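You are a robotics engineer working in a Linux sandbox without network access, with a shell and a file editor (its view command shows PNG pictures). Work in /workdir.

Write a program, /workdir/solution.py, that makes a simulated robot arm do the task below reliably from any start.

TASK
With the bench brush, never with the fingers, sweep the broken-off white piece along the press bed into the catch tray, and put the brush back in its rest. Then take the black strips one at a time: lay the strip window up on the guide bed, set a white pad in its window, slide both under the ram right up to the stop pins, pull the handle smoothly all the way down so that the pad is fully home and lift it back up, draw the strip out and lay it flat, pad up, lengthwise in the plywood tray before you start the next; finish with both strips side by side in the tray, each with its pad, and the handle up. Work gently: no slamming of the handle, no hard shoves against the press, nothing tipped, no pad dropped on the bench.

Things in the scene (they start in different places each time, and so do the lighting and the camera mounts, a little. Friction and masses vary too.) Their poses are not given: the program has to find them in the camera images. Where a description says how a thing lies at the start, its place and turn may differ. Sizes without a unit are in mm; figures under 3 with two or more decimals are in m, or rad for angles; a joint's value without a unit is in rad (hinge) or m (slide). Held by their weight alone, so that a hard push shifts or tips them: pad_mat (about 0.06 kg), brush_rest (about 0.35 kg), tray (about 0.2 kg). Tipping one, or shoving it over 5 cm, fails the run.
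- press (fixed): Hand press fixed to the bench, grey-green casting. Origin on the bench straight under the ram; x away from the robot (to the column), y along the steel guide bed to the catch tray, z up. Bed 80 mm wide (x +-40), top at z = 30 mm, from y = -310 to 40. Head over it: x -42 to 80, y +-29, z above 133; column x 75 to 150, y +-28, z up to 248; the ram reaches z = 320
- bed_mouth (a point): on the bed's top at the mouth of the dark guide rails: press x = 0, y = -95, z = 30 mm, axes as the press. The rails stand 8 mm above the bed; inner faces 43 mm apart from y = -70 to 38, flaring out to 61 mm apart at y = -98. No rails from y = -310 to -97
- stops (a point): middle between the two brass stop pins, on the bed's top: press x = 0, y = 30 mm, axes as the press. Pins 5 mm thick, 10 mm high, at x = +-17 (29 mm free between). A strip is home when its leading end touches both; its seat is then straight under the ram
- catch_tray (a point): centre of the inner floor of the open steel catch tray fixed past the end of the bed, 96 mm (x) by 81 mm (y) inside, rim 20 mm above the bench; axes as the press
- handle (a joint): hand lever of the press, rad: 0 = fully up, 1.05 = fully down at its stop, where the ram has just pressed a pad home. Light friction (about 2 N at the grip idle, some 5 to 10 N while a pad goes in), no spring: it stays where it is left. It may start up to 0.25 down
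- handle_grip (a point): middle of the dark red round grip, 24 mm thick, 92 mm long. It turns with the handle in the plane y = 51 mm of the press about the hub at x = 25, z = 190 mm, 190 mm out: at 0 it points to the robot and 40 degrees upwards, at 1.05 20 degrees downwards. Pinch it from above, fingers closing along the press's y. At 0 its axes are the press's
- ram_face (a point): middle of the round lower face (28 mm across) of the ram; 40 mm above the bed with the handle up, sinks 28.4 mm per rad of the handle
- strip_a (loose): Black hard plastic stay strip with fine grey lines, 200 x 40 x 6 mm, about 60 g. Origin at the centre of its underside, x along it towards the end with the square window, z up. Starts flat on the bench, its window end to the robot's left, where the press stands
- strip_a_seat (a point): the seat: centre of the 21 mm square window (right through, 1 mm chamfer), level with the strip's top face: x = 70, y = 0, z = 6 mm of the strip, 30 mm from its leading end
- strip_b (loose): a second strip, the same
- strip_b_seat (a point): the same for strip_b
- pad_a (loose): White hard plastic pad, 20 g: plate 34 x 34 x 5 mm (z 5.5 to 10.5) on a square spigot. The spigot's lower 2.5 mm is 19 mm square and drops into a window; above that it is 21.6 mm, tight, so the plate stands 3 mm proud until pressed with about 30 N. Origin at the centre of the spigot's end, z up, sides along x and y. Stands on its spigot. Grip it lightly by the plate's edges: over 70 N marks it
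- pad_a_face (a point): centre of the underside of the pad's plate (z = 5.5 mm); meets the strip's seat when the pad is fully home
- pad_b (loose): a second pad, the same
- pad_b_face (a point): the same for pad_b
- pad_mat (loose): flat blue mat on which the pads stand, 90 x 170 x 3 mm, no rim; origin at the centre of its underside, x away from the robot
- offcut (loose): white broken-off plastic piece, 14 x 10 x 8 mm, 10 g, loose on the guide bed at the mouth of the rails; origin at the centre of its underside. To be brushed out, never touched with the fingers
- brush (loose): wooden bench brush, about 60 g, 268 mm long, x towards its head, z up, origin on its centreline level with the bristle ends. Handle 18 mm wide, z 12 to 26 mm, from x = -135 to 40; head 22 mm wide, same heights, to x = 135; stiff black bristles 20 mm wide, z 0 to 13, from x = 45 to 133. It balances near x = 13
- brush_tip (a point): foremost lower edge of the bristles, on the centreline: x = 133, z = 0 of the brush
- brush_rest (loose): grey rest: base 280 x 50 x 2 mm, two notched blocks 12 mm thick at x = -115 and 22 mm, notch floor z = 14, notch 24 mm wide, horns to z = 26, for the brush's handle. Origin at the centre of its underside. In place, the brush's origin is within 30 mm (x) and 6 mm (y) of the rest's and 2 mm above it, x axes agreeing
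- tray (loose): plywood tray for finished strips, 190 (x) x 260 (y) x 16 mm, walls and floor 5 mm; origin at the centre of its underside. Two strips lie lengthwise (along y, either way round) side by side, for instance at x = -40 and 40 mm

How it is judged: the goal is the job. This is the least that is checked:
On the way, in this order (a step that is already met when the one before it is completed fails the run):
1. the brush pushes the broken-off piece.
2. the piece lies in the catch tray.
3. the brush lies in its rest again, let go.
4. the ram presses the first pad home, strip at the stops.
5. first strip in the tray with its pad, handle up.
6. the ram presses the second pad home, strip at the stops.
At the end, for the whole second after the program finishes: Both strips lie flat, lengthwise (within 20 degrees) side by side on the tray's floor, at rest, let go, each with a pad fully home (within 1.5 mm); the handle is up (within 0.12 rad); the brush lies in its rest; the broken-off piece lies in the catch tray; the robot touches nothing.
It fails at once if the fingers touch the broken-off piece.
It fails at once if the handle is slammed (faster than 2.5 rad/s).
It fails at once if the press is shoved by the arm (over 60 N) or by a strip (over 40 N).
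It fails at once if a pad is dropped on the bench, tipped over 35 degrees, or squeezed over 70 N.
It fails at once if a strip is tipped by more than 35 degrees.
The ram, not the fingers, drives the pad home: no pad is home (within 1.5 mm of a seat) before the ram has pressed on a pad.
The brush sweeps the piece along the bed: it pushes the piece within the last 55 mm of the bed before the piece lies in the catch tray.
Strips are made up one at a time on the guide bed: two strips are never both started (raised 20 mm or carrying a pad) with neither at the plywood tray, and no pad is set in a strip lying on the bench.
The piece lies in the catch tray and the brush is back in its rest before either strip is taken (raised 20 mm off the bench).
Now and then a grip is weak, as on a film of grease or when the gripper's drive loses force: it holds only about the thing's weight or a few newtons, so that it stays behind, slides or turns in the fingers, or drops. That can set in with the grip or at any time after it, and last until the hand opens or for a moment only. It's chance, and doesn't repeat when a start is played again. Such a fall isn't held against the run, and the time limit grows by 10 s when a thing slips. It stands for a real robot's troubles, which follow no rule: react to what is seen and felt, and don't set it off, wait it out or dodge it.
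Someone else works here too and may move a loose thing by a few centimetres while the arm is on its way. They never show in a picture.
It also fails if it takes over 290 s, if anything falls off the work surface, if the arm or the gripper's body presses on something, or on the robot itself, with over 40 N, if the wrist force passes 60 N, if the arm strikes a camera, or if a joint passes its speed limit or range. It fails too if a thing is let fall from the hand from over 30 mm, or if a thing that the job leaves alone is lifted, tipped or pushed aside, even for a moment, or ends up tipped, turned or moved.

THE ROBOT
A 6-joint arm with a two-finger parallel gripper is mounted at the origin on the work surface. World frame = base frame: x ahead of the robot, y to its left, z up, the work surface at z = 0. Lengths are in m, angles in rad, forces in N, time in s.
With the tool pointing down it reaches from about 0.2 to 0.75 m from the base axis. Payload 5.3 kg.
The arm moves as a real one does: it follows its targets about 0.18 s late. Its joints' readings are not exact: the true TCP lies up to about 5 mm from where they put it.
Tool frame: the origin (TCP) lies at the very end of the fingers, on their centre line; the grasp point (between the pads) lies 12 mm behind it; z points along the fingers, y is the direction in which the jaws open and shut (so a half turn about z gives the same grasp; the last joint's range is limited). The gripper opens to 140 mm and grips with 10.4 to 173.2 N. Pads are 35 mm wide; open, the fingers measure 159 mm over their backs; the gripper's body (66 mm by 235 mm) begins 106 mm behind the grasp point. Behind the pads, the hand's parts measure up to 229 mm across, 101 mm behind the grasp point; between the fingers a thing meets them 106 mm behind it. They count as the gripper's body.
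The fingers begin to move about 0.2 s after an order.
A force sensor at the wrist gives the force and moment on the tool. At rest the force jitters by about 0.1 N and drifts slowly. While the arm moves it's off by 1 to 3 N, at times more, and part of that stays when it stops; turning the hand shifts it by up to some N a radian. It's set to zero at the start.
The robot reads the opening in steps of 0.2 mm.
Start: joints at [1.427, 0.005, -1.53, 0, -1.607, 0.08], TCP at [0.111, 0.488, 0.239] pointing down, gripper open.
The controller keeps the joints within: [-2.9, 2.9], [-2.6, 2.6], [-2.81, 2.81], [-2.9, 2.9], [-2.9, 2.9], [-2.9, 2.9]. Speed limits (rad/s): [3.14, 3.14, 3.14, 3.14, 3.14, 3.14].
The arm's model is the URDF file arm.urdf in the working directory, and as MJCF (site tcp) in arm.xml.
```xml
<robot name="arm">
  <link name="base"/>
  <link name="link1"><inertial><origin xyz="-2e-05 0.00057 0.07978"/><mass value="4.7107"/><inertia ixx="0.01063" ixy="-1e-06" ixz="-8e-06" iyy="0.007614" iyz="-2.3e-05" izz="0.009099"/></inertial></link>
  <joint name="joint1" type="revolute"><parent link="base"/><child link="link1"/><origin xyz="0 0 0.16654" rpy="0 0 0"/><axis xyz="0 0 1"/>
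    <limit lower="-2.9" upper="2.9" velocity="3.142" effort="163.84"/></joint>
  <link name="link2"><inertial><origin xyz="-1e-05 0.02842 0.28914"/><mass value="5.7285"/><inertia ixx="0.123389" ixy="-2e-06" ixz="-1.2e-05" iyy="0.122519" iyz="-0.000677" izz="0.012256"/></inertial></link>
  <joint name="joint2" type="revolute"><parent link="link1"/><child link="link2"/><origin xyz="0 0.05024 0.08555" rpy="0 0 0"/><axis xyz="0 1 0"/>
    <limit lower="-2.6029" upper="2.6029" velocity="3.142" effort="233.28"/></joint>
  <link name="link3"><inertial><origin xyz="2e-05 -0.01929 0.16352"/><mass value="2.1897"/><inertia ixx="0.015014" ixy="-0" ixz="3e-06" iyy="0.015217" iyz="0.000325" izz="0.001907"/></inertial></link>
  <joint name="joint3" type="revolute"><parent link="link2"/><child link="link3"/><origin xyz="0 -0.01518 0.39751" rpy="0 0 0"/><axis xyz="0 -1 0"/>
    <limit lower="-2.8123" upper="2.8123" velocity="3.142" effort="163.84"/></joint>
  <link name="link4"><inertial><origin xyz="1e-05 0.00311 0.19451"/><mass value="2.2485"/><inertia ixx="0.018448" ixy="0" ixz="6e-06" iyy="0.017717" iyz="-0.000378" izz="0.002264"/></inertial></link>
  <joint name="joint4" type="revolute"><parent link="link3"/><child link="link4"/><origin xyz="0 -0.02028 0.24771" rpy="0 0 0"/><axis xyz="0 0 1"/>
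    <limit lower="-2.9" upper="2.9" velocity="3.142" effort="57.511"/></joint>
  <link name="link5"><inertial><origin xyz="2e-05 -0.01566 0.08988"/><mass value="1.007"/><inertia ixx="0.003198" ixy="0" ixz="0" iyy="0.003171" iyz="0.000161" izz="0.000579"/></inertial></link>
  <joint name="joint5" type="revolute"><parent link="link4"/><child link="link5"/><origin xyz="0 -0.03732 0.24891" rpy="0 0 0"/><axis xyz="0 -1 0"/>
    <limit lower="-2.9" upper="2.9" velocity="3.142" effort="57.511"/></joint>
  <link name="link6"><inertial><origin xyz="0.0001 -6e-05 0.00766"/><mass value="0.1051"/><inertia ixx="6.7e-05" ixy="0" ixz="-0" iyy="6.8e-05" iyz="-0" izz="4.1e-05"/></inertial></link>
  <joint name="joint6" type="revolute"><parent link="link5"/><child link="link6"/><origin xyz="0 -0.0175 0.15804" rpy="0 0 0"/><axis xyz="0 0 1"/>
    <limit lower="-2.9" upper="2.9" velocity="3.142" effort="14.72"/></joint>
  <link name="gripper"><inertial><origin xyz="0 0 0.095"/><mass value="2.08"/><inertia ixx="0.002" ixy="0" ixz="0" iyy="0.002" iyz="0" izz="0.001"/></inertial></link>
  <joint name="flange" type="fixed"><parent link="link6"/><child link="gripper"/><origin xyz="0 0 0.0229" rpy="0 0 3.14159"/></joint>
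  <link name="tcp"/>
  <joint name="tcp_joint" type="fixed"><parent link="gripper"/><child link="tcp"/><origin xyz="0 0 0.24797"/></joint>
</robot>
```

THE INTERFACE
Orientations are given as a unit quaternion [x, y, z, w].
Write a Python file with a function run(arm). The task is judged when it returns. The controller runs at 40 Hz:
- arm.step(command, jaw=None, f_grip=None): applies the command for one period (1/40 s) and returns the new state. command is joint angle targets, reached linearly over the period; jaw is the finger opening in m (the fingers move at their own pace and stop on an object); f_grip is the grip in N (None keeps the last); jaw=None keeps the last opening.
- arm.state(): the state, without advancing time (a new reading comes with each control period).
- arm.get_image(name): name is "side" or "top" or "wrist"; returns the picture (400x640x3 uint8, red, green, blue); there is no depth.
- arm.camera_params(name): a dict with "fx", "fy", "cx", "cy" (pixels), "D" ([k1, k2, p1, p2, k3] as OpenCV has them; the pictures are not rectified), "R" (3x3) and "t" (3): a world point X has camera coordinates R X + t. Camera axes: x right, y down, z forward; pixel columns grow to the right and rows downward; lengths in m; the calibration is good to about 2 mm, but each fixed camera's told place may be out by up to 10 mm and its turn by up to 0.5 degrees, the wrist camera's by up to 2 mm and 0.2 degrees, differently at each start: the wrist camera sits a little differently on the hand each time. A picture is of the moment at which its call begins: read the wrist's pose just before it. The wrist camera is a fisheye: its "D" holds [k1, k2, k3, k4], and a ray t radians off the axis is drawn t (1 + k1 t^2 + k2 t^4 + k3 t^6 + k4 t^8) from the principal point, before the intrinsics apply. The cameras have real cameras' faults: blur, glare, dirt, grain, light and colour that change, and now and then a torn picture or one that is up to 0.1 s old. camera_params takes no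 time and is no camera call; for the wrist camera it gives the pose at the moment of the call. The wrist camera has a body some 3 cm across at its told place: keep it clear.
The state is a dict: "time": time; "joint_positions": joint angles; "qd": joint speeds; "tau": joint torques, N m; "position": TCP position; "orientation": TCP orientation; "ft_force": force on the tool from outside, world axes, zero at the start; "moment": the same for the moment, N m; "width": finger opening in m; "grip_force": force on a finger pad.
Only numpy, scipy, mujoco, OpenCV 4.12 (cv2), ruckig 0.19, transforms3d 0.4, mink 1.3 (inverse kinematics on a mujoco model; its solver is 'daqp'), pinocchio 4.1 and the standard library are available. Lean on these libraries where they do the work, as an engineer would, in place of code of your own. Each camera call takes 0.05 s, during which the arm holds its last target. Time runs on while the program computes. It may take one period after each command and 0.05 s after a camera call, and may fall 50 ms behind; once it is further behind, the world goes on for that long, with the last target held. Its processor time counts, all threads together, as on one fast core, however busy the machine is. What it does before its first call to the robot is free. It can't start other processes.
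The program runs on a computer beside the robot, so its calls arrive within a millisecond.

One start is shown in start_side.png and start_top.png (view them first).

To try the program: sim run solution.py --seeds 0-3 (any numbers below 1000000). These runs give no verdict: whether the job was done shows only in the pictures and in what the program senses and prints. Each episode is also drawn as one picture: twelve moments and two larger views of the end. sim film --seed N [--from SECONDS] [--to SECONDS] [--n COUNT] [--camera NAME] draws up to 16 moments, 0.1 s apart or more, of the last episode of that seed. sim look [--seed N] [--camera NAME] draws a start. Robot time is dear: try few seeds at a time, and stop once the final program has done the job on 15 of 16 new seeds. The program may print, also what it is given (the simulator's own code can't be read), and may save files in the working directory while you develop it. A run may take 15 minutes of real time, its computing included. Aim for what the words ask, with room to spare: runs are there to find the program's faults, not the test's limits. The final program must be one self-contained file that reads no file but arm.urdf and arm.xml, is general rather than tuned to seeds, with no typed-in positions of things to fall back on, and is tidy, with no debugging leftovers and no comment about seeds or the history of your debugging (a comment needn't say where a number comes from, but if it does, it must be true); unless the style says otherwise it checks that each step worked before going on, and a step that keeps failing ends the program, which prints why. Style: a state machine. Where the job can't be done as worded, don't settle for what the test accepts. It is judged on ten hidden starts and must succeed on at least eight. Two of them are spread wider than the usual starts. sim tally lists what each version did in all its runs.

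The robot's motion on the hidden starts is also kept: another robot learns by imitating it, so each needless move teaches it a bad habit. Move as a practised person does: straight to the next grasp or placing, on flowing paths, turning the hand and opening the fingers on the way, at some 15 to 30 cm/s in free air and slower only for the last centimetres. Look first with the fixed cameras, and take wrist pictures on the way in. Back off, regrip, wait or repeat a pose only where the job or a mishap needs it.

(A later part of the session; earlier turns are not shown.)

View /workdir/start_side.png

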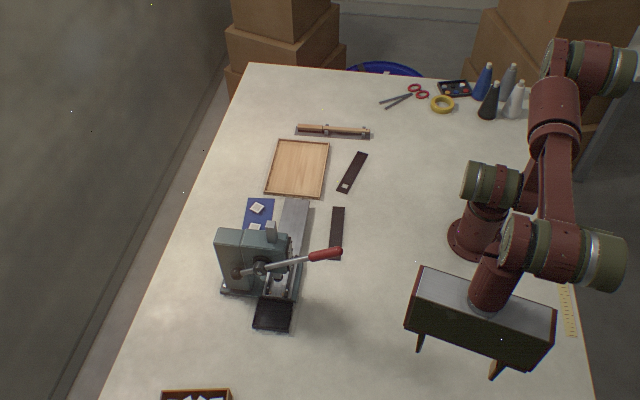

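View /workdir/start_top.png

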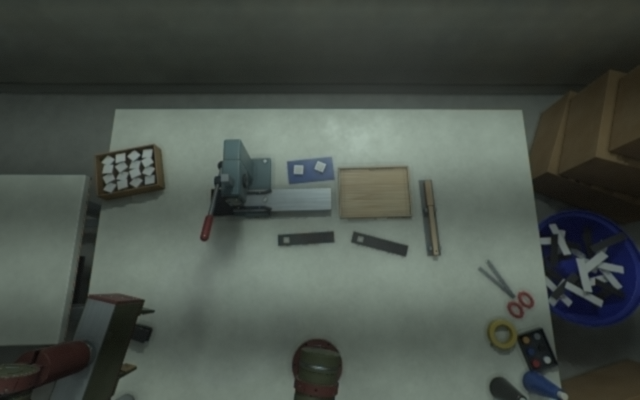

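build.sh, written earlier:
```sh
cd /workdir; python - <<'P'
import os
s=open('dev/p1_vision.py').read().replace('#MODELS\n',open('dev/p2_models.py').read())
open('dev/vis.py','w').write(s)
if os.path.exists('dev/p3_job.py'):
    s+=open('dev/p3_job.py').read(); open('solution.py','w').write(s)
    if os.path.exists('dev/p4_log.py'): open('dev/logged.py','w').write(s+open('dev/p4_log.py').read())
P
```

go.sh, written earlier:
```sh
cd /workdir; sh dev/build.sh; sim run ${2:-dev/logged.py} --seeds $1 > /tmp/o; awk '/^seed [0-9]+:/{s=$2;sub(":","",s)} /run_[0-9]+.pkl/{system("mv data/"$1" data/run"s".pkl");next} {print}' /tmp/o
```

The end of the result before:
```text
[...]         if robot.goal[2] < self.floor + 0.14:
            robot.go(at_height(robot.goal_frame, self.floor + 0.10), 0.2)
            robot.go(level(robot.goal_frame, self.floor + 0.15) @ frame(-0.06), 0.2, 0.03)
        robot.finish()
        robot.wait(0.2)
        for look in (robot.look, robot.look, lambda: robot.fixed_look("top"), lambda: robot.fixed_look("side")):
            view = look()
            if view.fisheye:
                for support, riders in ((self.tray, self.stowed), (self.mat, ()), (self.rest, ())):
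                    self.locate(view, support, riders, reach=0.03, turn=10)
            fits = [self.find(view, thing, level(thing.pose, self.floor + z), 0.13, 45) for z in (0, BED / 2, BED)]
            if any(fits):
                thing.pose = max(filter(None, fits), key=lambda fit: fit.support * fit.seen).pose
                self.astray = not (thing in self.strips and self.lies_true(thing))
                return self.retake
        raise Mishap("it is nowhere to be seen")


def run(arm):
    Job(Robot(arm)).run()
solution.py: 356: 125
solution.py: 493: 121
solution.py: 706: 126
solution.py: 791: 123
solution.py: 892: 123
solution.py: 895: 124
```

```bash
cd /workdir && cat > /tmp/t.py <<'EOF'
exec(open('dev/off.py').read())
ims=[]
xs, ys = np.arange(-70, 71) * MM, np.arange(20, 161) * MM
for s in range(2,20):
    V=load(str(s))['views'];P0=[f for f in V[1]['fits'] if f[0]=='PRESS_FROM_SIDE'][-1][1][0]
    v=[v for v in V if v['state']=='sweep' and not v['fisheye']][-1];o=''
    for nm in('light','shade'):
        now,before=(mk(w).plan(nm,P0@frame(z=.008),xs,ys)[0] for w in(v,V[1]))
        ch=now/np.median(now[:,-10:])-before/np.median(before[:,-10:]) if nm=='light' else (now-before)/60
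        b=bright_spots(ch)[26:-26,18:-40];i,j=np.unravel_index(b.argmax(),b.shape);I,J=np.indices(b.shape)
        o+=' | %s %.2f rest %.2f at %d %d'%(nm,b.max(),b[np.hypot(I-i,J-j)>22].max(),i-44,j+38)
    print(s,o);p=mk(v).plan('light',P0@frame(z=.008),xs,ys)[0];ims.append(cv2.resize(np.uint8(p),None,fx=1.5,fy=1.5))
cv2.imwrite('pics/a.png',np.vstack([np.hstack(ims[i:i+9]) for i in(0,9)]))
EOF
python /tmp/t.py
```

View /workdir/pics/a.png

```text
2  | light 0.68 rest 0.01 at 0 46 | shade 1.25 rest 0.05 at 0 45
3  | light 0.72 rest 0.03 at -2 55 | shade 1.15 rest 0.13 at -2 55
4  | light 0.57 rest 0.11 at -2 53 | shade 1.08 rest 0.38 at -2 52
5  | light 0.70 rest 0.04 at -4 55 | shade 1.08 rest 0.09 at -4 55
6  | light 0.57 rest 0.06 at 0 44 | shade 1.08 rest 0.13 at 0 43
7  | light 0.46 rest 0.02 at 1 46 | shade 0.74 rest 0.06 at 1 46
8  | light 0.47 rest 0.02 at 7 69 | shade 0.74 rest 0.08 at 7 69
9  | light 0.63 rest 0.01 at 7 56 | shade 0.88 rest 0.03 at 7 56
10  | light 0.30 rest 0.02 at 6 44 | shade 0.33 rest 0.03 at 6 44
11  | light 0.33 rest 0.06 at 0 45 | shade 0.67 rest 0.12 at 0 45
12  | light 0.44 rest 0.07 at -9 47 | shade 0.55 rest 0.14 at -8 47
13  | light 0.60 rest 0.02 at -6 56 | shade 0.94 rest 0.06 at -6 56
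14  | light 0.23 rest 0.03 at 1 56 | shade 0.39 rest 0.07 at 1 56
15  | light 0.54 rest 0.05 at 3 54 | shade 0.54 rest 0.10 at 3 54
16  | light 0.63 rest 0.04 at 3 56 | shade 0.85 rest 0.08 at 3 56
17  | light 0.48 rest 0.05 at 0 46 | shade 0.83 rest 0.13 at -1 46
18  | light 0.57 rest 0.06 at 8 53 | shade 0.78 rest 0.09 at 8 53
19  | light 0.56 rest 0.05 at 2 69 | shade 0.69 rest 0.10 at 2 69
```

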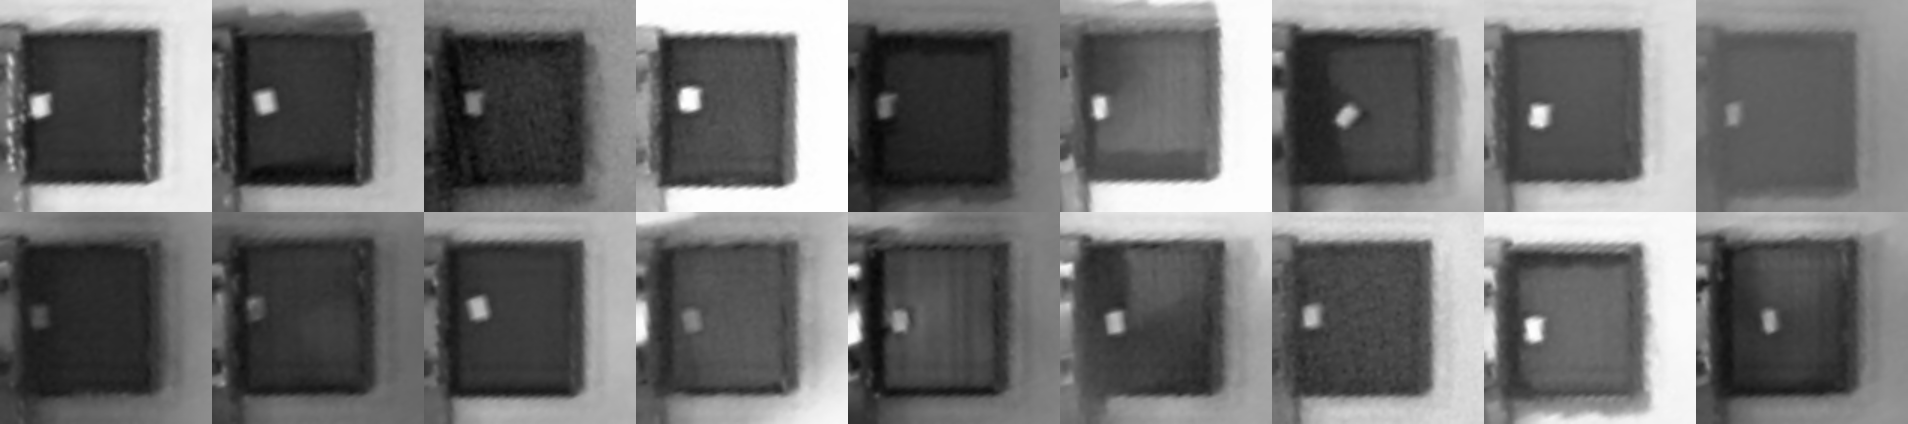

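```bash
cd /workdir && cat dev/p3_job.py
```

```bash
cd /workdir && cat dev/p4_log.py dev/go.sh dev/build.sh dev/ed.py; awk 'length>120{print FILENAME": "FNR": "$0}' dev/p1_vision.py dev/p2_models.py dev/p3_job.py
```

```text


# ---------------------------------------------------------------- the robot

PERIOD = 1 / 40
SERVO_LAG = 0.09        # the part of the arm's lag that leading the targets takes out, s
JOINT_FRICTION = np.array([3.2, 4.9, 4.0, 4.5, 4.5, 1.6]) * 1e-3    # as target offsets, rad
FRICTION_LAG = 0.25     # how long the arm's own controller takes to make up for it when slow and free, s
TURN_RADIUS = 0.2       # a turn of the hand counts as a move of this many m per rad
ACCELERATION, JERK = 0.9, 7.0
FREE, CARRY, NEAR, TOUCH = 0.28, 0.24, 0.10, 0.008      # speeds, m/s
BUMP_FORCE = 32.0
GIVE = 0.45 * MM         # how fast the hand yields to a force, m/s per N
FINGERS_DOWN = np.diag([1.0, -1.0, -1.0])               # the tool frame in the hand frame


class Mishap(Exception):
    """Something slipped, was bumped or cannot be seen."""

    def __init__(self, reason, take_afresh=False):
        super().__init__(reason)
        self.take_afresh = take_afresh


class Redo(Exception):
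    """A check failed, and the job goes back to the given state."""

    def __init__(self, reason, state):
        super().__init__(reason)
        self.state = state


def pose_vector(hand):
    """(x, y, z, yaw, pitch) of a hand frame, with the yaw that suits the last joint."""
    bearing = np.arctan2(hand[1, 3], hand[0, 3])
    return np.array([*hand[:3, 3], bearing + wrap(heading(hand) - bearing), pitch_of(hand)])


def span(change):
    return max(np.linalg.norm(change[:3]), TURN_RADIUS * np.abs(change[3:]).max())


class Stroke:
    """One jerk-limited move along path(0..1). Strokes overlap and add up to a flowing motion."""

    def __init__(self, start, path, length, speed):
        self.start, self.path, self.length = start, path, max(length, 1e-6)
        request = ruckig.InputParameter(1)
        request.current_position, request.target_position = [0.0], [self.length]
        request.max_velocity, request.max_acceleration, request.max_jerk = [speed], [ACCELERATION], [JERK]
        self.profile = ruckig.Trajectory(1)
        ruckig.Ruckig(1).calculate(request, self.profile)
        self.end = start + self.profile.duration
        self.total = path(1.0)

    def offset(self, clock):
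        return self.path(self.profile.at_time(min(clock, self.end) - self.start)[0][0] / self.length)


class Robot:
    """Moves the hand frame: origin at the TCP, x towards the wrist camera, z up the fingers."""

    def __init__(self, arm):
        self.arm = arm
        self.joints = mink.Configuration(mujoco.MjModel.from_xml_path("arm.xml"))
        self.task = mink.FrameTask("tcp", "site", position_cost=1.0, orientation_cost=1.0)
        self.state = arm.state()
        self.joints.update(np.array(self.state["joint_positions"]))
        self.base = pose_vector(self.hand)
        self.pose = self.base.copy()
        self.trail = deque([self.pose], maxlen=12)
        self.strokes = []
        self.clock = self.state["time"]
        self.forces = deque([np.array(self.state["ft_force"])] * 12, maxlen=12)
        self.tare = np.zeros(3)
        self.direction, self.made_up, self.trim = np.zeros((3, 6))
        self.planned = deque([self.joints.q] * 4, maxlen=4)
        self.opening, self.grip_force = self.state["width"], 20.0
        self.held_width = None      # the opening while something is gripped
        self.yielding = None        # projector, in the hand frame, on to the directions that yield
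        self.guarded = True
        self.camera_fix = np.eye(4)

    @property
    def hand(self):
        T = np.eye(4)
        T[:3, :3] = Rotation.from_quat(self.state["orientation"]).as_matrix() @ FINGERS_DOWN
        T[:3, 3] = self.state["position"]
        return T

    @property
    def goal(self):
        return self.base + sum(stroke.total for stroke in self.strokes)

    @property
    def goal_frame(self):
        return frame(*self.goal)

    @property
    def force(self):
        return self.forces[-1] - self.tare

    def zero_force(self):
        self.tare = np.mean(list(self.forces)[-4:], 0)

    def tick(self, periods=1):
        """Run one control period, watching for bumps and slips; the target will stand for so many periods."""
        due = self.arm.state()["time"] + periods * PERIOD - self.clock
        elapsed = np.clip(due, PERIOD, (periods + 1) * PERIOD)
        late = due - elapsed
        for stroke in self.strokes:     # after a long hold the motion resumes where it was
            stroke.start, stroke.end = stroke.start + late, stroke.end + late
        self.clock += elapsed + late
        if self.yielding is not None:
            axes = self.hand[:3, :3]
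            push = axes @ self.yielding @ axes.T @ self.force
            self.base[:3] += GIVE * elapsed * push * max(0.0, 1 - 2.5 / (np.linalg.norm(push) + 1e-9))
        self.base += sum(stroke.total for stroke in self.strokes if stroke.end <= self.clock)
        self.strokes = [stroke for stroke in self.strokes if stroke.end > self.clock]
        self.pose = self.base + sum(stroke.offset(self.clock) for stroke in self.strokes)
        self.trail.append(self.pose)
        before = self.joints.q
        self.solve()
        command = self.led_target(self.joints.q - before, elapsed, SERVO_LAG - (periods - 1) * PERIOD / 2)
        self.state = self.arm.step(command, jaw=self.opening, f_grip=self.grip_force)
        self.forces.append(np.array(self.state["ft_force"]))
        if self.guarded and np.linalg.norm(self.forces[-1]) > BUMP_FORCE:
            self.back_off()
            raise Mishap("the hand bumped into something")
        if self.guarded and self.held_width is not None and self.state["width"] < self.held_width - 3 * MM:
            self.held_width = None
            self.opening = self.state["width"]
            self.brake()
            raise Mishap("it slipped from the fingers")

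    def led_target(self, change, elapsed, lead):
        """The joint target: led against the arm's lag and friction, and trimmed by the error left when slow and free."""
        self.direction = np.clip(self.direction + change / 4e-4, -1, 1)
        error = np.zeros(6)
        if np.abs(change).max() < 0.3 * elapsed and np.linalg.norm(self.forces[-1]) < 5:
            self.made_up += (self.direction - self.made_up) * elapsed / FRICTION_LAG
            if self.yielding is None and np.abs(change).max() < 0.04 * elapsed:
                error = np.clip(self.planned[0] - self.state["joint_positions"], -0.005, 0.005)
        self.trim += 0.5 * (error - self.trim)
        self.planned.extend([self.joints.q] * round(elapsed / PERIOD))
        return self.joints.q + change * lead / elapsed + JOINT_FRICTION * (self.direction - self.made_up) + self.trim

    def solve(self):
        target = frame(*self.pose)
        target[:3, :3] = target[:3, :3] @ FINGERS_DOWN
        self.task.set_target(mink.SE3.from_matrix(target))
        for _ in range(2):
            self.joints.integrate_inplace(mink.solve_ik(self.joints, [self.task], 1.0, "daqp", 1e-6), 1.0)

    def halt(self):
        """Stop at a contact: hold the pose that the hand is really at."""
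        self.base, self.strokes = pose_vector(self.hand), []
        self.planned.extend([np.array(self.state["joint_positions"])] * 4)
        self.pose = self.base.copy()

    def back_off(self):
        """Stop at a contact and head back a little the way the hand came."""
        self.halt()
        retreat = self.trail[0] - self.base
        self.go(frame(*(self.base + retreat * min(1.0, 0.015 / (span(retreat) + 1e-9)))), NEAR)

    def brake(self):
        """Give up the planned motion and run out."""
        self.base, self.strokes = self.pose.copy(), []

    def wait(self, seconds):
        for _ in range(round(seconds / PERIOD)):
            self.tick()

    def finish(self, within=0.0):
        """Run until no more than the given distance is left."""
        while self.strokes and span(self.goal - self.pose) > within:
            self.tick()

    def arrive_over(self, within):
        """Run until all but the descent is within the given distance of its end."""
        self.tick()
        while self.strokes and span((self.goal - self.pose) * (1, 1, 0, 1, 1)) > within:
            self.tick()

    def steady(self):
        """After trouble: let a retreat run out, unwatched, so that it is not taken for new trouble."""
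        self.guarded, self.yielding = False, None
        if np.linalg.norm(self.forces[-1]) > 8:
            self.wait(0.4)
        self.guarded = True

    def go(self, hand, speed, blend=np.inf):
        """Head for a hand frame, starting once the earlier moves are within blend of their end."""
        self.finish(blend)
        change = pose_vector(hand) - self.goal
        self.strokes.append(Stroke(self.clock, lambda share: share * change, span(change), speed))

    def follow(self, curve, length, speed, blend=np.inf):
        """Like go, along the hand frames curve(0..1)."""
        self.finish(blend)
        start = pose_vector(curve(0.0))
        self.strokes.append(Stroke(self.clock, lambda share: pose_vector(curve(share)) - start, length, speed))

    def feel(self, direction, travel, speed=TOUCH, force=2.5):
        """End the present move with a creep in a direction; stop and return True on contact."""
        self.finish(6 * MM)
        calm = max([stroke.end for stroke in self.strokes], default=self.clock) + 0.15
        self.go(frame(*np.multiply(direction, travel)) @ self.goal_frame, speed)
        while self.strokes:
            self.tick()
            resistance = np.dot(np.mean(list(self.forces)[:5], 0) - self.forces[-1], direction)
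            if resistance > force + 3.0 * (self.clock < calm):      # the sensor is off while the arm brakes
                self.halt()
                return True
        return False

    def grip(self, width, force, slack=3 * MM):
        """Close on a thing of the given width; the fingers set off as the hand arrives."""
        self.finish(0.4 * MM)
        self.opening, self.grip_force = 0.0, force
        widths = []
        for _ in range(round(1.5 / PERIOD)):
            self.tick()
            widths.append(self.state["width"])
            if len(widths) > 11 and widths[-4] - widths[-1] < 0.3 * MM:
                break
        if not width - slack < widths[-1] < width + 3 * MM:
            raise Mishap(f"the fingers closed to {widths[-1] / MM:.0f} mm, not {width / MM:.0f} mm")
        self.held_width = widths[-1]

    def release(self, opening):
        self.held_width, self.opening = None, opening
        clear = min(opening - MM, self.state["width"] + 5 * MM)
        for _ in range(round(1.0 / PERIOD)):
            self.tick()
            if self.state["width"] > clear:
                break

    def look(self):
        """A wrist picture, with the hand's own parts left out; view.hand is where the hand was."""
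        if self.strokes:
            self.tick(3)
        params = self.arm.camera_params("wrist")
        view = View(self.arm.get_image("wrist"), params, fisheye=True)
        view.hand = self.hand
        view.to_camera = view.to_camera @ view.hand @ self.camera_fix @ np.linalg.inv(view.hand)
        view.clear[HAND_ROW:] = 0
        half = self.state["width"] / MM / 2
        for side in (-1, 1):
            view.hide(view.hand, (-19, 19, side * (half - 1), side * (half + 14), -1, 100))
            view.hide(view.hand, (-24, 24, side * (half + 2), side * (half + 60), 98, 118))
        return view

    def fixed_look(self, name, count=1):
        """A fixed camera's picture; the median of several is rid of grain and tears."""
        if self.strokes:
            self.tick(3)
        images = [self.arm.get_image(name) for _ in range(count)]
        return View(images[0] if count == 1 else np.sort(images, 0)[count // 2], self.arm.camera_params(name))

    def calibrate_wrist(self):
        """Find how the wrist camera sits from where it sees the open fingers."""
        offsets = []
        for _ in range(3):
            view = self.look()
            view.clear[:] = 1
            fit = view.fit(OPEN_FINGERS, view.hand, (2 * MM, 2 * MM, 2 * MM, 0, 0, 0))
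            if fit.support > 0.6:
                offsets.append(between(view.hand, fit.pose)[:3, 3])
        if offsets:
            self.camera_fix = frame(*np.median(offsets, 0))


# ---------------------------------------------------------------- the scene

BED = 0.030
PRESS_HEAD = [(-46, 80, -29, 29, 133, 248), (-14, 14, -14, 14, 60, 320)]
PRESS_TALL = PRESS_HEAD + [(75, 150, -28, 28, 0, 248), (-170, 90, 39, 63, 150, 355)]
PRESS_RAILS = [(18, 39, -98, 38, 30, 38), (-39, -18, -98, 38, 30, 38)]
PRESS_SOLIDS = [(-40, 40, -310, 40, 0, 30), (-55, 165, -90, 40, 0, 15), (-50, 50, 40, 126, 0, 20),
                (21, 39, -98, 38, 30, 38), (-39, -21, -98, 38, 30, 38)]
TRAY_SOLIDS = [(-95, 95, -130, 130, 0, 5), (-95, -90, -130, 130, 0, 16), (90, 95, -130, 130, 0, 16),
               (-95, 95, -130, -125, 0, 16), (-95, 95, 125, 130, 0, 16)]
REST_SOLIDS = [(-140, 140, -25, 25, 0, 2), (-121, -109, -22, 22, 0, 14), (16, 28, -22, 22, 0, 14)]
ON_PLANE = (0.01, 0.01, 0, 0.1, 0, 0)


class Thing:
    """Something on the bench: its edge model, its boxes (mm), and where it was last seen."""

    def __init__(self, model, solids, pose, width=None):
        self.model, self.solids, self.pose, self.width = model, solids, pose, width
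        self.placed = None      # where the hand left it: more exact than a picture, unless it has been moved

    def heights(self, points):
        """How high the thing's low boxes stand above its origin over each point; -inf beside them."""
        x, y, _ = apply(np.linalg.inv(level(self.pose)), points).T / MM
        tops = [np.where((x >= x0) & (x <= x1) & (y >= y0) & (y <= y1), top * MM, -np.inf)
                for x0, x1, y0, y1, _, top in self.solids if top < 50]
        return np.max(tops, 0)


def hand_spheres(opening):
    """Centres (hand frame) and radii of spheres round the fingers, the body and the camera."""
    half = opening / MM / 2
    spheres = [(x, side * (half + out), z, 0) for x in (-17, 0, 17) for side in (-1, 1)
               for out, z in ((0, 0), (10, 0), (11, 12), (12, 28))]
    spheres += [(x, y, z, 10) for x in (-33, 33) for y in range(-117, 118, 26) for z in (115, 160, 205)]
    spheres = np.array(spheres + [(83, 18, 207, 26)]) * MM
    return spheres[:, :3], spheres[:, 3]


def clearance(hand, opening, things):
    """The least room between the hand and those boxes of the things that stand above its fingertips."""
    centres, radii = hand_spheres(opening)
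    room = np.inf
    for thing in things:
        local = apply(between(thing.pose, hand), centres)
        for box in np.array(thing.solids) * MM:
            if thing.pose[2, 3] + box[5] > hand[2, 3] + 2.5 * MM:
                low = box[0::2] - (0, 0, box[4] == 0)      # there is no way under a box that stands on the bench
                outside = np.maximum(low - local, local - box[1::2])
                distance = np.linalg.norm(np.maximum(outside, 0), axis=1) + np.minimum(outside.max(1), 0)
< truncated lines 325-866 >
..., 0.045, 0.060]
        astride = self.stage == "loaded" and gap(robot.goal_frame, strip.pose @ PAD_SEATED) < 0.01
        hand = self.reach_for(strip, [frame(x, 0, STRIP_GRASP_HEIGHT) for x in places], 0.056,
                              lambda view: self.locate(view, strip), LOOK_HEIGHT if astride else TRAVEL_HEIGHT)
        if self.astray:
            self.creep_down_to(raised(hand, -3 * MM), 6.5 * MM)
        elif hand[2, 3] < self.floor + 2 * MM:      # the fingertips feel for the bench, whose height is read inexactly
            robot.go(raised(hand, 3 * MM), NEAR)
            if not robot.feel(DOWN, 0.010) or robot.goal[2] > self.floor + 5.5 * MM:
                raise Mishap("the bench was not felt beside the strip")
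            self.set_floor(robot.goal[2])
            robot.go(raised(robot.goal_frame, STRIP_GRASP_HEIGHT), NEAR)
        else:
            robot.go(raised(hand, 1.5 * MM), NEAR)
            if robot.feel(DOWN, 1.1 * MM):
                robot.go(raised(robot.goal_frame, STRIP_GRASP_HEIGHT), NEAR)
        self.take(15 if self.stage == "loaded" else 40)
        return {"bare": self.lay_strip, "loaded": self.slide_in, "pressed": self.stow}[self.stage]

    def lay_strip(self):
        strip, place = self.strip, self.press.pose @ STRIP_LAID

        def lies_on_bed(view):
            fit = self.find(view, strip, strip.pose, 0.02, 10)
            if fit is None or gap(fit.pose, place) > 0.01:
                return False
            along = np.clip(between(strip.pose, fit.pose)[0, 3], -MM, MM)   # the fingers fix all but this
            strip.pose = strip.placed = strip.pose @ frame(along)
            return True

        self.carry(place)
        self.robot.finish(0.06)
        self.check_grip(self.robot.look())
        self.robot.finish(0.02)
        self.set_down(place, 3 * MM)
        strip.pose = self.settle(strip, strip.pose)
        self.let_go(0.054, TRAVEL_HEIGHT)
        if not self.confirm(lies_on_bed):
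            raise Mishap("the strip does not lie on the bed")
        return self.take_pad

    def take_pad(self):
        robot, self.retake = self.robot, self.take_pad
        pad = self.pad = self.pad or min(self.pads, key=lambda pad: gap(pad.pose, self.strip.pose @ PAD_SEATED))
        ahead = QUARTER * round(heading(between(pad.pose, self.strip.pose)) / QUARTER)

        def observe(view):
            if gap(pad.pose, self.mat.pose) < 0.1:
                self.locate(view, self.mat, self.pads)
            return self.locate(view, pad)

        grasps = [frame(0, 0, PAD_GRASP_HEIGHT, ahead - k * QUARTER) for k in range(3 if self.astray else 2)]
        if self.astray:     # hard by the bed it may have to be pinched askew or off centre; the fingers square it up
            grasps = [grasp @ frame(yaw=skew) @ frame(x * MM)
                      for skew in (0, 0.3, -0.3, 0.6, -0.6) for x in (0, 8, -8) for grasp in grasps]
        hand = self.reach_for(pad, grasps, 0.050, observe)
        if self.astray:
            self.creep_down_to(hand)
        else:
            robot.go(hand, NEAR)
        self.take(20)
        self.pad_gauged = not self.astray
        if self.astray:
            view = robot.look()
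            fit = view.fit(PAD, view.hand @ self.held, (3 * MM, 0.5 * MM, 0, 0, 0, 0), (6, 3, 2))
            if fit.support > 0.6:
                self.held[0, 3] = between(view.hand, fit.pose)[0, 3]
            self.astray = False
        return self.bring_pad

    def bring_pad(self):
        robot, seat = self.robot, self.strip.pose @ PAD_SEATED

        def strip_is_there(view):
            self.hide_held(view)
            return self.window_end_in_place(view)

        self.carry(seat)
        robot.go(self.holding_at(raised(seat, 9 * MM) @ frame(*PROBES[0])), NEAR, 0.045)
        robot.arrive_over(0.5 * MM)
        if self.strip.placed is not None and not self.confirm(strip_is_there):
            raise Redo("the strip is not where it was laid", self.find_strip_again)
        return self.set_pad if self.pad_gauged else self.gauge_pad

    def set_pad(self):
        """Lower the pad into the window; if it stays up on the strip, try round about."""
        robot, pad, seat = self.robot, self.pad, self.strip.pose @ PAD_SEATED

        def is_seated(view):
            self.locate_press(view)
            fit = view.fit(PAD, pad.pose, (2 * MM, 2 * MM, 0, 0.1, 0, 0))
            return fit.support > 0.5 and gap(fit.pose, pad.pose) < 3 * MM

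        for spot in PROBES:
            high = self.set_down(seat @ frame(*spot), 5.5 * MM, 0.007)
            if high < -0.9 * MM:
                raise Mishap("the pad has slid up in the fingers", take_afresh=True)
            if high < SPIGOT_DROP / 2:
                break
            robot.go(raised(robot.goal_frame, 3.5 * MM), NEAR)
            robot.finish()
            if abs(high - SPIGOT_DROP) > 0.7 * MM:
                raise Redo("the pad has slid down in the fingers", self.gauge_pad)
        else:
            raise Redo("the pad does not go into the window", self.find_strip_again)
        self.let_go(0.056, LOOK_HEIGHT)
        if not self.confirm(is_seated):
            raise Mishap("the pad does not sit in the window")
        self.pads.remove(pad)
        self.stage, self.strip.model = "loaded", PADDED_STRIP
        return self.take_strip

    def gauge_pad(self):
        """Touch the pad on the strip beside the window to learn how high it now sits in the fingers."""
        robot = self.robot
        top = self.strip.pose @ PAD_SEATED @ frame(-6 * MM, 0, SPIGOT_DROP)
        self.held = raised(self.held, -self.set_down(top, 7 * MM, 0.010))
        if -self.held[2, 3] < SPIGOT_DROP:
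            raise Mishap("the pad has slid up in the fingers", take_afresh=True)
        self.pad_gauged = True
        robot.go(raised(robot.goal_frame, 3 * MM), NEAR)
        robot.finish()
        return self.set_pad

    def find_strip_again(self):
        """Carry the pad back along the strip until the window shows, and find the strip afresh."""
        robot, strip = self.robot, self.strip
        robot.go(raised(robot.goal_frame, 0.010), NEAR)

        def observe(view):
            self.hide_held(view)
            return self.locate(view, strip)

        strip.placed = None
        self.close_in(lambda: self.holding_at(strip.pose @ frame(-0.020, 0, 0.030)), observe, 1.5 * MM)
        return self.bring_pad

    def slide_in(self):
        robot = self.robot
        forward = self.press.pose[:3, 1]
        _, y, _ = self.in_press(robot.goal_frame @ self.held)
        home = self.press.pose @ STRIP_HOME
        early = 6 * MM
        robot.go(self.holding_at(home @ frame(min(y - STRIP_HOME[1, 3], -early), 0, MM)), NEAR)
        robot.zero_force()
        robot.yielding = np.diag([0.0, 1.0, 1.0])
        robot.go(self.holding_at(home @ frame(-early, 0, MM)), 0.13, 3 * MM)
        felt = robot.feel(forward, early + 5 * MM, 0.009, 5)
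        robot.yielding = None
        reached = level(robot.hand @ self.held, self.floor + BED)
        at_stops = felt and between(home, reached)[0, 3] > -3 * MM
        self.strip.pose = self.strip.placed = home if at_stops else reached
        robot.release(0.056)
        self.held, self.astray = None, False
        if not at_stops:
            self.strip.placed = None
            robot.go(at_height(robot.goal_frame, self.floor + LOOK_HEIGHT), NEAR)
            raise Redo("the strip was not felt to reach the stops", self.take_strip)
        return self.take_handle

    # ------------------------------------------------------------ states: the handle

    def beside_handle(self):
        """A hand frame from which both the handle and the bed are in free reach."""
        return self.press.pose @ frame(-0.125, -0.030, 0.378, 0, 0.2)

    def grip_angle(self):
        """The handle's angle going by the pitch of the hand that holds it."""
        return pitch_of(handle_frame(np.eye(4), 0.0) @ HANDLE_GRASP) - pitch_of(self.robot.hand)

    def swing(self, angle, speed, blend=np.inf):
        start, self.handle_angle = self.handle_angle, angle
        self.robot.follow(lambda share: handle_frame(self.lever, start + share * (angle - start)) @ HANDLE_GRASP,
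                          abs(angle - start) * HANDLE_RADIUS, speed, blend)

    def swing_to_stop(self, way, firm, most):
        """Run the swing (way 1 is down, -1 up); halt and return True at a hard stop.

        A pad going in resists more and more too, but slowly. So a firm force counts only if it
        has risen steeply; at the most force the swing ends in any case.
        """
        robot, record = self.robot, []
        while robot.strokes:
            robot.tick()
            angle = self.grip_angle()
            force = way * np.dot(robot.force, handle_frame(self.lever, angle)[:3, 2])
            before = next((then for at, then in reversed(record) if way * (angle - at) > 0.015), force)
            record.append((angle, force))
            if force > most or (force > firm and force - before > 9):
                robot.halt()
                self.handle_angle = angle
                return True
        return False

    def leave_handle(self):
        robot = self.robot
        robot.yielding = None
        robot.release(0.060)
        clear = robot.goal_frame @ frame(z=0.075)
        robot.go(clear, 0.2)
        beside = self.beside_handle()
        if clear[2, 3] < beside[2, 3] - 0.03:
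            robot.go(frame(*apply(self.press.pose, (-0.24, 0.051, 0.378)), heading(beside)), FREE, 0.02)
        robot.go(beside, FREE, 0.04)

    def take_handle(self):
        robot = self.robot
        self.retake, self.target = self.take_handle, None
        self.lever = self.press.pose
        robot.opening = 0.060
        if self.in_press(robot.goal_frame)[1] < -0.1:
            robot.go(frame(*self.press.pose[:3, :3] @ (0, -0.015, 0.045)) @ robot.goal_frame, 0.2)
        self.travel(self.beside_handle(), FREE, 0.03)
        self.handle_angle = np.clip(self.read_handle(), 0.0, HANDLE_STOP)

        def grasp():
            return handle_frame(self.lever, self.handle_angle) @ HANDLE_GRASP

        def observe(view):
            offset = self.find_grip(view)
            self.lever = self.lever @ frame(y=offset or 0.0)
            return offset is not None

        robot.go(at_height(grasp() @ frame(z=0.045), self.beside_handle()[2, 3]), FREE, 0.06)
        robot.finish(0.03)
        self.close_in(lambda: grasp() @ frame(z=0.045), observe, 2.5 * MM)
        robot.go(grasp(), NEAR)
        robot.finish(MM)
        robot.zero_force()
        robot.yielding = np.diag([0.0, 1.0, 0.0])
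        robot.grip(0.024, 11)       # lightly at first, while the hand centres itself
        robot.grip_force = 24
        along = np.linalg.inv(HANDLE_GRASP)[:3, 0]
        robot.yielding = robot.yielding + np.outer(along, along)
        if self.stage == "pressed":
            self.swing(0.02, 0.16)
            return self.lift_handle
        return self.pull_handle

    def pull_handle(self):
        if self.handle_angle < 0.90:
            self.swing(0.90, 0.14)
        self.swing(HANDLE_STOP + 0.08, 0.022, 0.012)
        if not self.swing_to_stop(1, 14, 24):
            raise Mishap("the handle was not felt to reach its stop")
        if self.handle_angle > HANDLE_STOP - 0.07:
            self.stage = "pressed"
            self.swing(self.handle_angle - (HANDLE_STOP - 0.045), 0.16)
        else:
            self.swing(0.02, 0.16)
        return self.lift_handle

    def lift_handle(self):
        self.swing_to_stop(-1, 8, 12)
        self.leave_handle()
        self.robot.finish(0.05)
        if self.read_handle() > 0.09:
            raise Redo("the handle is not up", self.take_handle)
        if self.stage != "pressed":
            raise Redo("the handle stopped short", self.take_strip)
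        return self.take_strip

    # ------------------------------------------------------------ states: stowing, and mishaps

    def stow(self):
        strip, tray = self.strip, self.tray
        if self.stowed:
            side = -np.sign(between(tray.pose, self.stowed[0].pose)[0, 3])
        else:
            side = 1.0

        def slot():
            return tray.pose @ frame(side * 0.039, 0, 0.005, QUARTER)

        def observe(view):
            self.check_grip(view)
            return self.locate(view, tray, self.stowed)

        def lies_in_tray(view):
            if not self.locate(view, strip, reach=0.03, turn=10):
                return False
            corners = apply(between(tray.pose, strip.pose), box_points(strip.solids[0]))
            pad = view.fit(PAD, strip.pose @ frame(0.070, 0, 0.0005), (MM, MM, 0, 0.05, 0, 0))
            return (np.abs(corners[:, :2]).max(0) < (0.090, 0.125)).all() and pad.support > 0.5

        self.carry(slot())
        self.close_in(lambda: self.holding_at(raised(slot(), 0.020 + 0.015 * self.astray)), observe, 6 * MM)
        self.set_down(slot(), 2.5 * MM)
        self.let_go(0.054, TRAVEL_HEIGHT)
        if not self.confirm(lies_in_tray):
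            raise Mishap("the strip does not lie in the tray with its pad")
        self.stowed.append(strip)
        return self.next_strip

    def recover(self):
        """Put down what is still held, back off, and find the thing again."""
        robot, thing = self.robot, self.target
        if thing is None:
            if self.in_press(robot.goal_frame)[1] > 0:
                self.leave_handle()
                robot.finish()
            return self.retake
        if self.held is not None:
            thing.pose = robot.hand @ self.held
            if robot.held_width is not None:
                robot.grip_force = 11
                robot.feel(DOWN, max(thing.pose[2, 3] - self.settle(thing, thing.pose)[2, 3], 0) + 0.012, 0.015, 4)
            self.held = None
        robot.release(thing.width + 0.016)
        if robot.goal[2] < self.floor + 0.14:
            robot.go(at_height(robot.goal_frame, self.floor + 0.10), 0.2)
            robot.go(level(robot.goal_frame, self.floor + 0.15) @ frame(-0.06), 0.2, 0.03)
        robot.finish()
        robot.wait(0.2)
        for look in (robot.look, robot.look, lambda: robot.fixed_look("top"), lambda: robot.fixed_look("side")):
            view = look()
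            if view.fisheye:
                for support, riders in ((self.tray, self.stowed), (self.mat, ()), (self.rest, ())):
                    self.locate(view, support, riders, reach=0.03, turn=10)
            fits = [self.find(view, thing, level(thing.pose, self.floor + z), 0.13, 45) for z in (0, BED / 2, BED)]
            if any(fits):
                thing.pose = max(filter(None, fits), key=lambda fit: fit.support * fit.seen).pose
                self.astray = not (thing in self.strips and self.lies_true(thing))
                return self.retake
        raise Mishap("it is nowhere to be seen")


def run(arm):
    Job(Robot(arm)).run()
```

```text

# ---- development logging (not part of the solution)
import pickle, time, traceback, functools, os
LOG=dict(ticks=[],views=[],lines=[]); CUR={'state':'','r':None}
def say(*a):
    t=CUR['r'].state['time'] if CUR['r'] else 0
    LOG['lines'].append('%6.2f '%t+' '.join(str(x) for x in a))
_print=print
def print(*a): say('**',*a); _print('%.1f'%CUR['r'].state['time'],*a)
def P(T): return '(%.1f %.1f %.1f y%.2f p%.2f)'%(*(T[:3,3]*1e3),np.degrees(heading(T)),np.degrees(pitch_of(T)))
NAMES={id(v.points):k for k,v in list(globals().items()) if isinstance(v,Model)}
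NAMES2={id(v.along):k for k,v in list(globals().items()) if isinstance(v,Model)}
def wrapm(cls,name,post=None,pre=None):
    f=getattr(cls,name)
    @functools.wraps(f)
    def g(self,*a,**k):
        if pre: pre(self,*a,**k)
        r=f(self,*a,**k)
        if post: post(self,r,*a,**k)
        return r
    setattr(cls,name,g)
def _st(n):
    def pre(s): CUR['t0']=s.robot.state['time']; CUR['state']=n; CUR['job']=s; say('==',n)
    return pre
for n in 'survey take_brush sweep return_brush next_strip take_strip lay_strip take_pad bring_pad set_pad gauge_pad find_strip_again slide_in take_handle pull_handle lift_handle stow recover'.split(): wrapm(Job,n,pre=_st(n))
def _tick(s,r,*a):
    st=s.state; LOG['ticks'].append((st['time'],CUR['state'],s.pose.copy(),np.array(st['position']),np.array(st['ft_force']),st['width'],st['grip_force'],np.array(st['joint_positions']),np.array(st['moment']),CUR.get('cmd'),np.array(st['tau']),np.array(st['qd']),s.joints.q))
    inject(s)
wrapm(Robot,'led_target',lambda s,r,*a: CUR.update(cmd=r))
def inject(s): pass
wrapm(Robot,'tick',_tick)
def _look(s,v,*a):
    v.rec=dict(lever=(getattr(CUR['job'],'lever',None),CUR['job'].handle_angle),t=s.state['time'],state=CUR['state'],img=v.image.astype(np.uint8),to_camera=v.to_camera,focal=v.focal,centre=v.centre,D=v.distortion,fisheye=v.fisheye,clear=v.clear,fits=[],hand=getattr(v,'hand',None),held=CUR['job'].held,press=getattr(getattr(CUR['job'],'press',None),'pose',None)); LOG['views'].append(v.rec); say('  view',len(LOG['views'])-1,a)
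wrapm(Robot,'look',_look); wrapm(Robot,'fixed_look',_look)
def _fit(v,r,m,*a,**k):
    v.rec['fits'].append((NAMES2[id(m.along)],r,v.project(apply(r.pose,m.seen_from(apply(np.linalg.inv(r.pose),v.eye))))))
wrapm(View,'fit',_fit)
wrapm(View,'search',lambda v,r,*a: CUR.update(sc=r[0][0]))
wrapm(Job,'find',lambda s,r,v,t,*a,**k: say('    find',NAMES2[id(t.model.along)],(P(r.pose),'s%.2f v%.2f sc%.2f'%(*r[1:],CUR['sc'])) if r else 'NONE %s'%[('%.2f/%.2f'%f[1][1:]) for f in v.rec['fits'][-4:]]))
def _lp(s,r,v):
    say('    press',r,P(s.press.pose),['%s %.2f'%(f[0][:3],f[1][1]) for f in v.rec['fits'][-2:]],'sc %.2f'%CUR['sc'])
wrapm(Job,'locate_press',_lp)
def _cg(s,r,v,*a):
    say('    grip',r,P(s.held),[(P(between(v.hand,f[1].pose)),'%.2f'%f[1].support) for f in v.rec['fits']])
wrapm(Job,'check_grip',_cg)
wrapm(Job,'window_end_in_place',lambda s,r,v: say('    nose',r,P(s.strip.pose@frame(.07)),P(between(s.strip.pose@frame(.085),v.rec['fits'][-1][1].pose)),'%.2f'%v.rec['fits'][-1][1].support))
wrapm(Job,'find_grip',lambda s,r,v: say('    gripy',r and round(r*1e3,1)))
wrapm(Job,'find_piece',lambda s,r,v,a: say('    piece',r and np.round(np.array(r)*1e3)))
wrapm(Job,'read_handle',lambda s,r: say('    handle %.3f'%r))
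wrapm(Job,'set_floor',lambda s,r,h: say('    floor %.2f'%(h*1e3)))
wrapm(Job,'set_down',lambda s,r,*a: say('    high %.2f'%(r*1e3)))
wrapm(Job,'take',lambda s,r,*a: say('    held',P(s.held),'w %.1f'%(s.robot.held_width*1e3)))
wrapm(Job,'swing_to_stop',lambda s,r,*a: say('    swing',r,'%.3f'%s.grip_angle(),'dy %.1f'%(between(s.press.pose,s.lever)[1,3]*1e3)))
wrapm(Robot,'release',pre=lambda s,o: CUR['state']=='slide_in' and say('    home',P(between(CUR['job'].press.pose,s.hand@CUR['job'].held))))
wrapm(Robot,'feel',lambda s,r,*a,**k: say('    feel',r,P(s.hand),'err',np.round((s.hand[:2,3]-s.trail[-1][:2])*1e3,1)))
wrapm(Robot,'calibrate_wrist',lambda s,r: say('    fix',P(s.camera_fix)))
_bs=bright_spots
def bright_spots(p):
    r=_bs(p)
    say('    spots %.2f'%(r[26:-26,18:-40].max() if p.shape[0]>100 else r[20:-20].max())); return r
def run(arm):
    r=Robot(arm); CUR['r']=r
    try: Job(r).run()
    except Exception: _print(traceback.format_exc())
    finally:
        k='run_%d.pkl'%time.time_ns()
        for v in LOG['views']: v['fits']=[(a,tuple(b),c) for a,b,c in v['fits']]; v['img']=cv2.imencode('.jpg',v['img'][...,::-1],[1,96]+[cv2.IMWRITE_JPEG_SAMPLING_FACTOR,0x111111])[1]; v['clear']=cv2.imencode('.png',v['clear'])[1]
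        pickle.dump(LOG,open('/workdir/data/'+k,'wb')); _print(k)
cd /workdir; sh dev/build.sh; sim run ${2:-dev/logged.py} --seeds $1 > /tmp/o; awk '/^seed [0-9]+:/{s=$2;sub(":","",s)} /run_[0-9]+.pkl/{system("mv data/"$1" data/run"s".pkl");next} {print}' /tmp/o
cd /workdir; python - <<'P'
import os
s=open('dev/p1_vision.py').read().replace('#MODELS\n',open('dev/p2_models.py').read())
open('dev/vis.py','w').write(s)
if os.path.exists('dev/p3_job.py'):
    s+=open('dev/p3_job.py').read(); open('solution.py','w').write(s)
    if os.path.exists('dev/p4_log.py'): open('dev/logged.py','w').write(s+open('dev/p4_log.py').read())
P
def edit(path,*pairs):
    s=open('/workdir/dev/'+path).read()
    for a,b in zip(pairs[::2],pairs[1::2]):
        if isinstance(a,tuple):
            i=s.index(a[0]);j=s.index(a[1],i);s=s[:i]+b+s[j:]
        else:
            assert s.count(a)==1,(s.count(a),a);s=s.replace(a,b)
    open('/workdir/dev/'+path,'w').write(s)
dev/p1_vision.py: 318:         return Fit(pose, (weight * (np.abs(offset) < (1.2 if model.sharp else 1.7))).sum() / max(seen.sum(), 1), seen.mean())
dev/p3_job.py: 137:         """The joint target: led against the arm's lag and friction, and trimmed by the error left when slow and free."""
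dev/p3_job.py: 350: PROBES = [(x * MM, y * MM) for x, y in ((-0.6, 0), (-2.2, 0), (1.0, 0), (-0.6, 1.6), (-0.6, -1.6))]     # tries for the window
dev/p3_job.py: 435:         freedom = (0.01, 0.01, 3 * MM, 0.1, 0, 0) if thing is self.tray else ON_PLANE   # the tray is wide: its scale tells
dev/p3_job.py: 536:         """The broken-off piece's (x, y) in the press's frame, or None. It is sought at the mouth or all along the lane."""
dev/p3_job.py: 539:         score, pose = max((view.search(model, guess, reach, turns(90, 15)[1:], MM)[0] for model in (PIECE, PIECE_IN_GLARE)),
```

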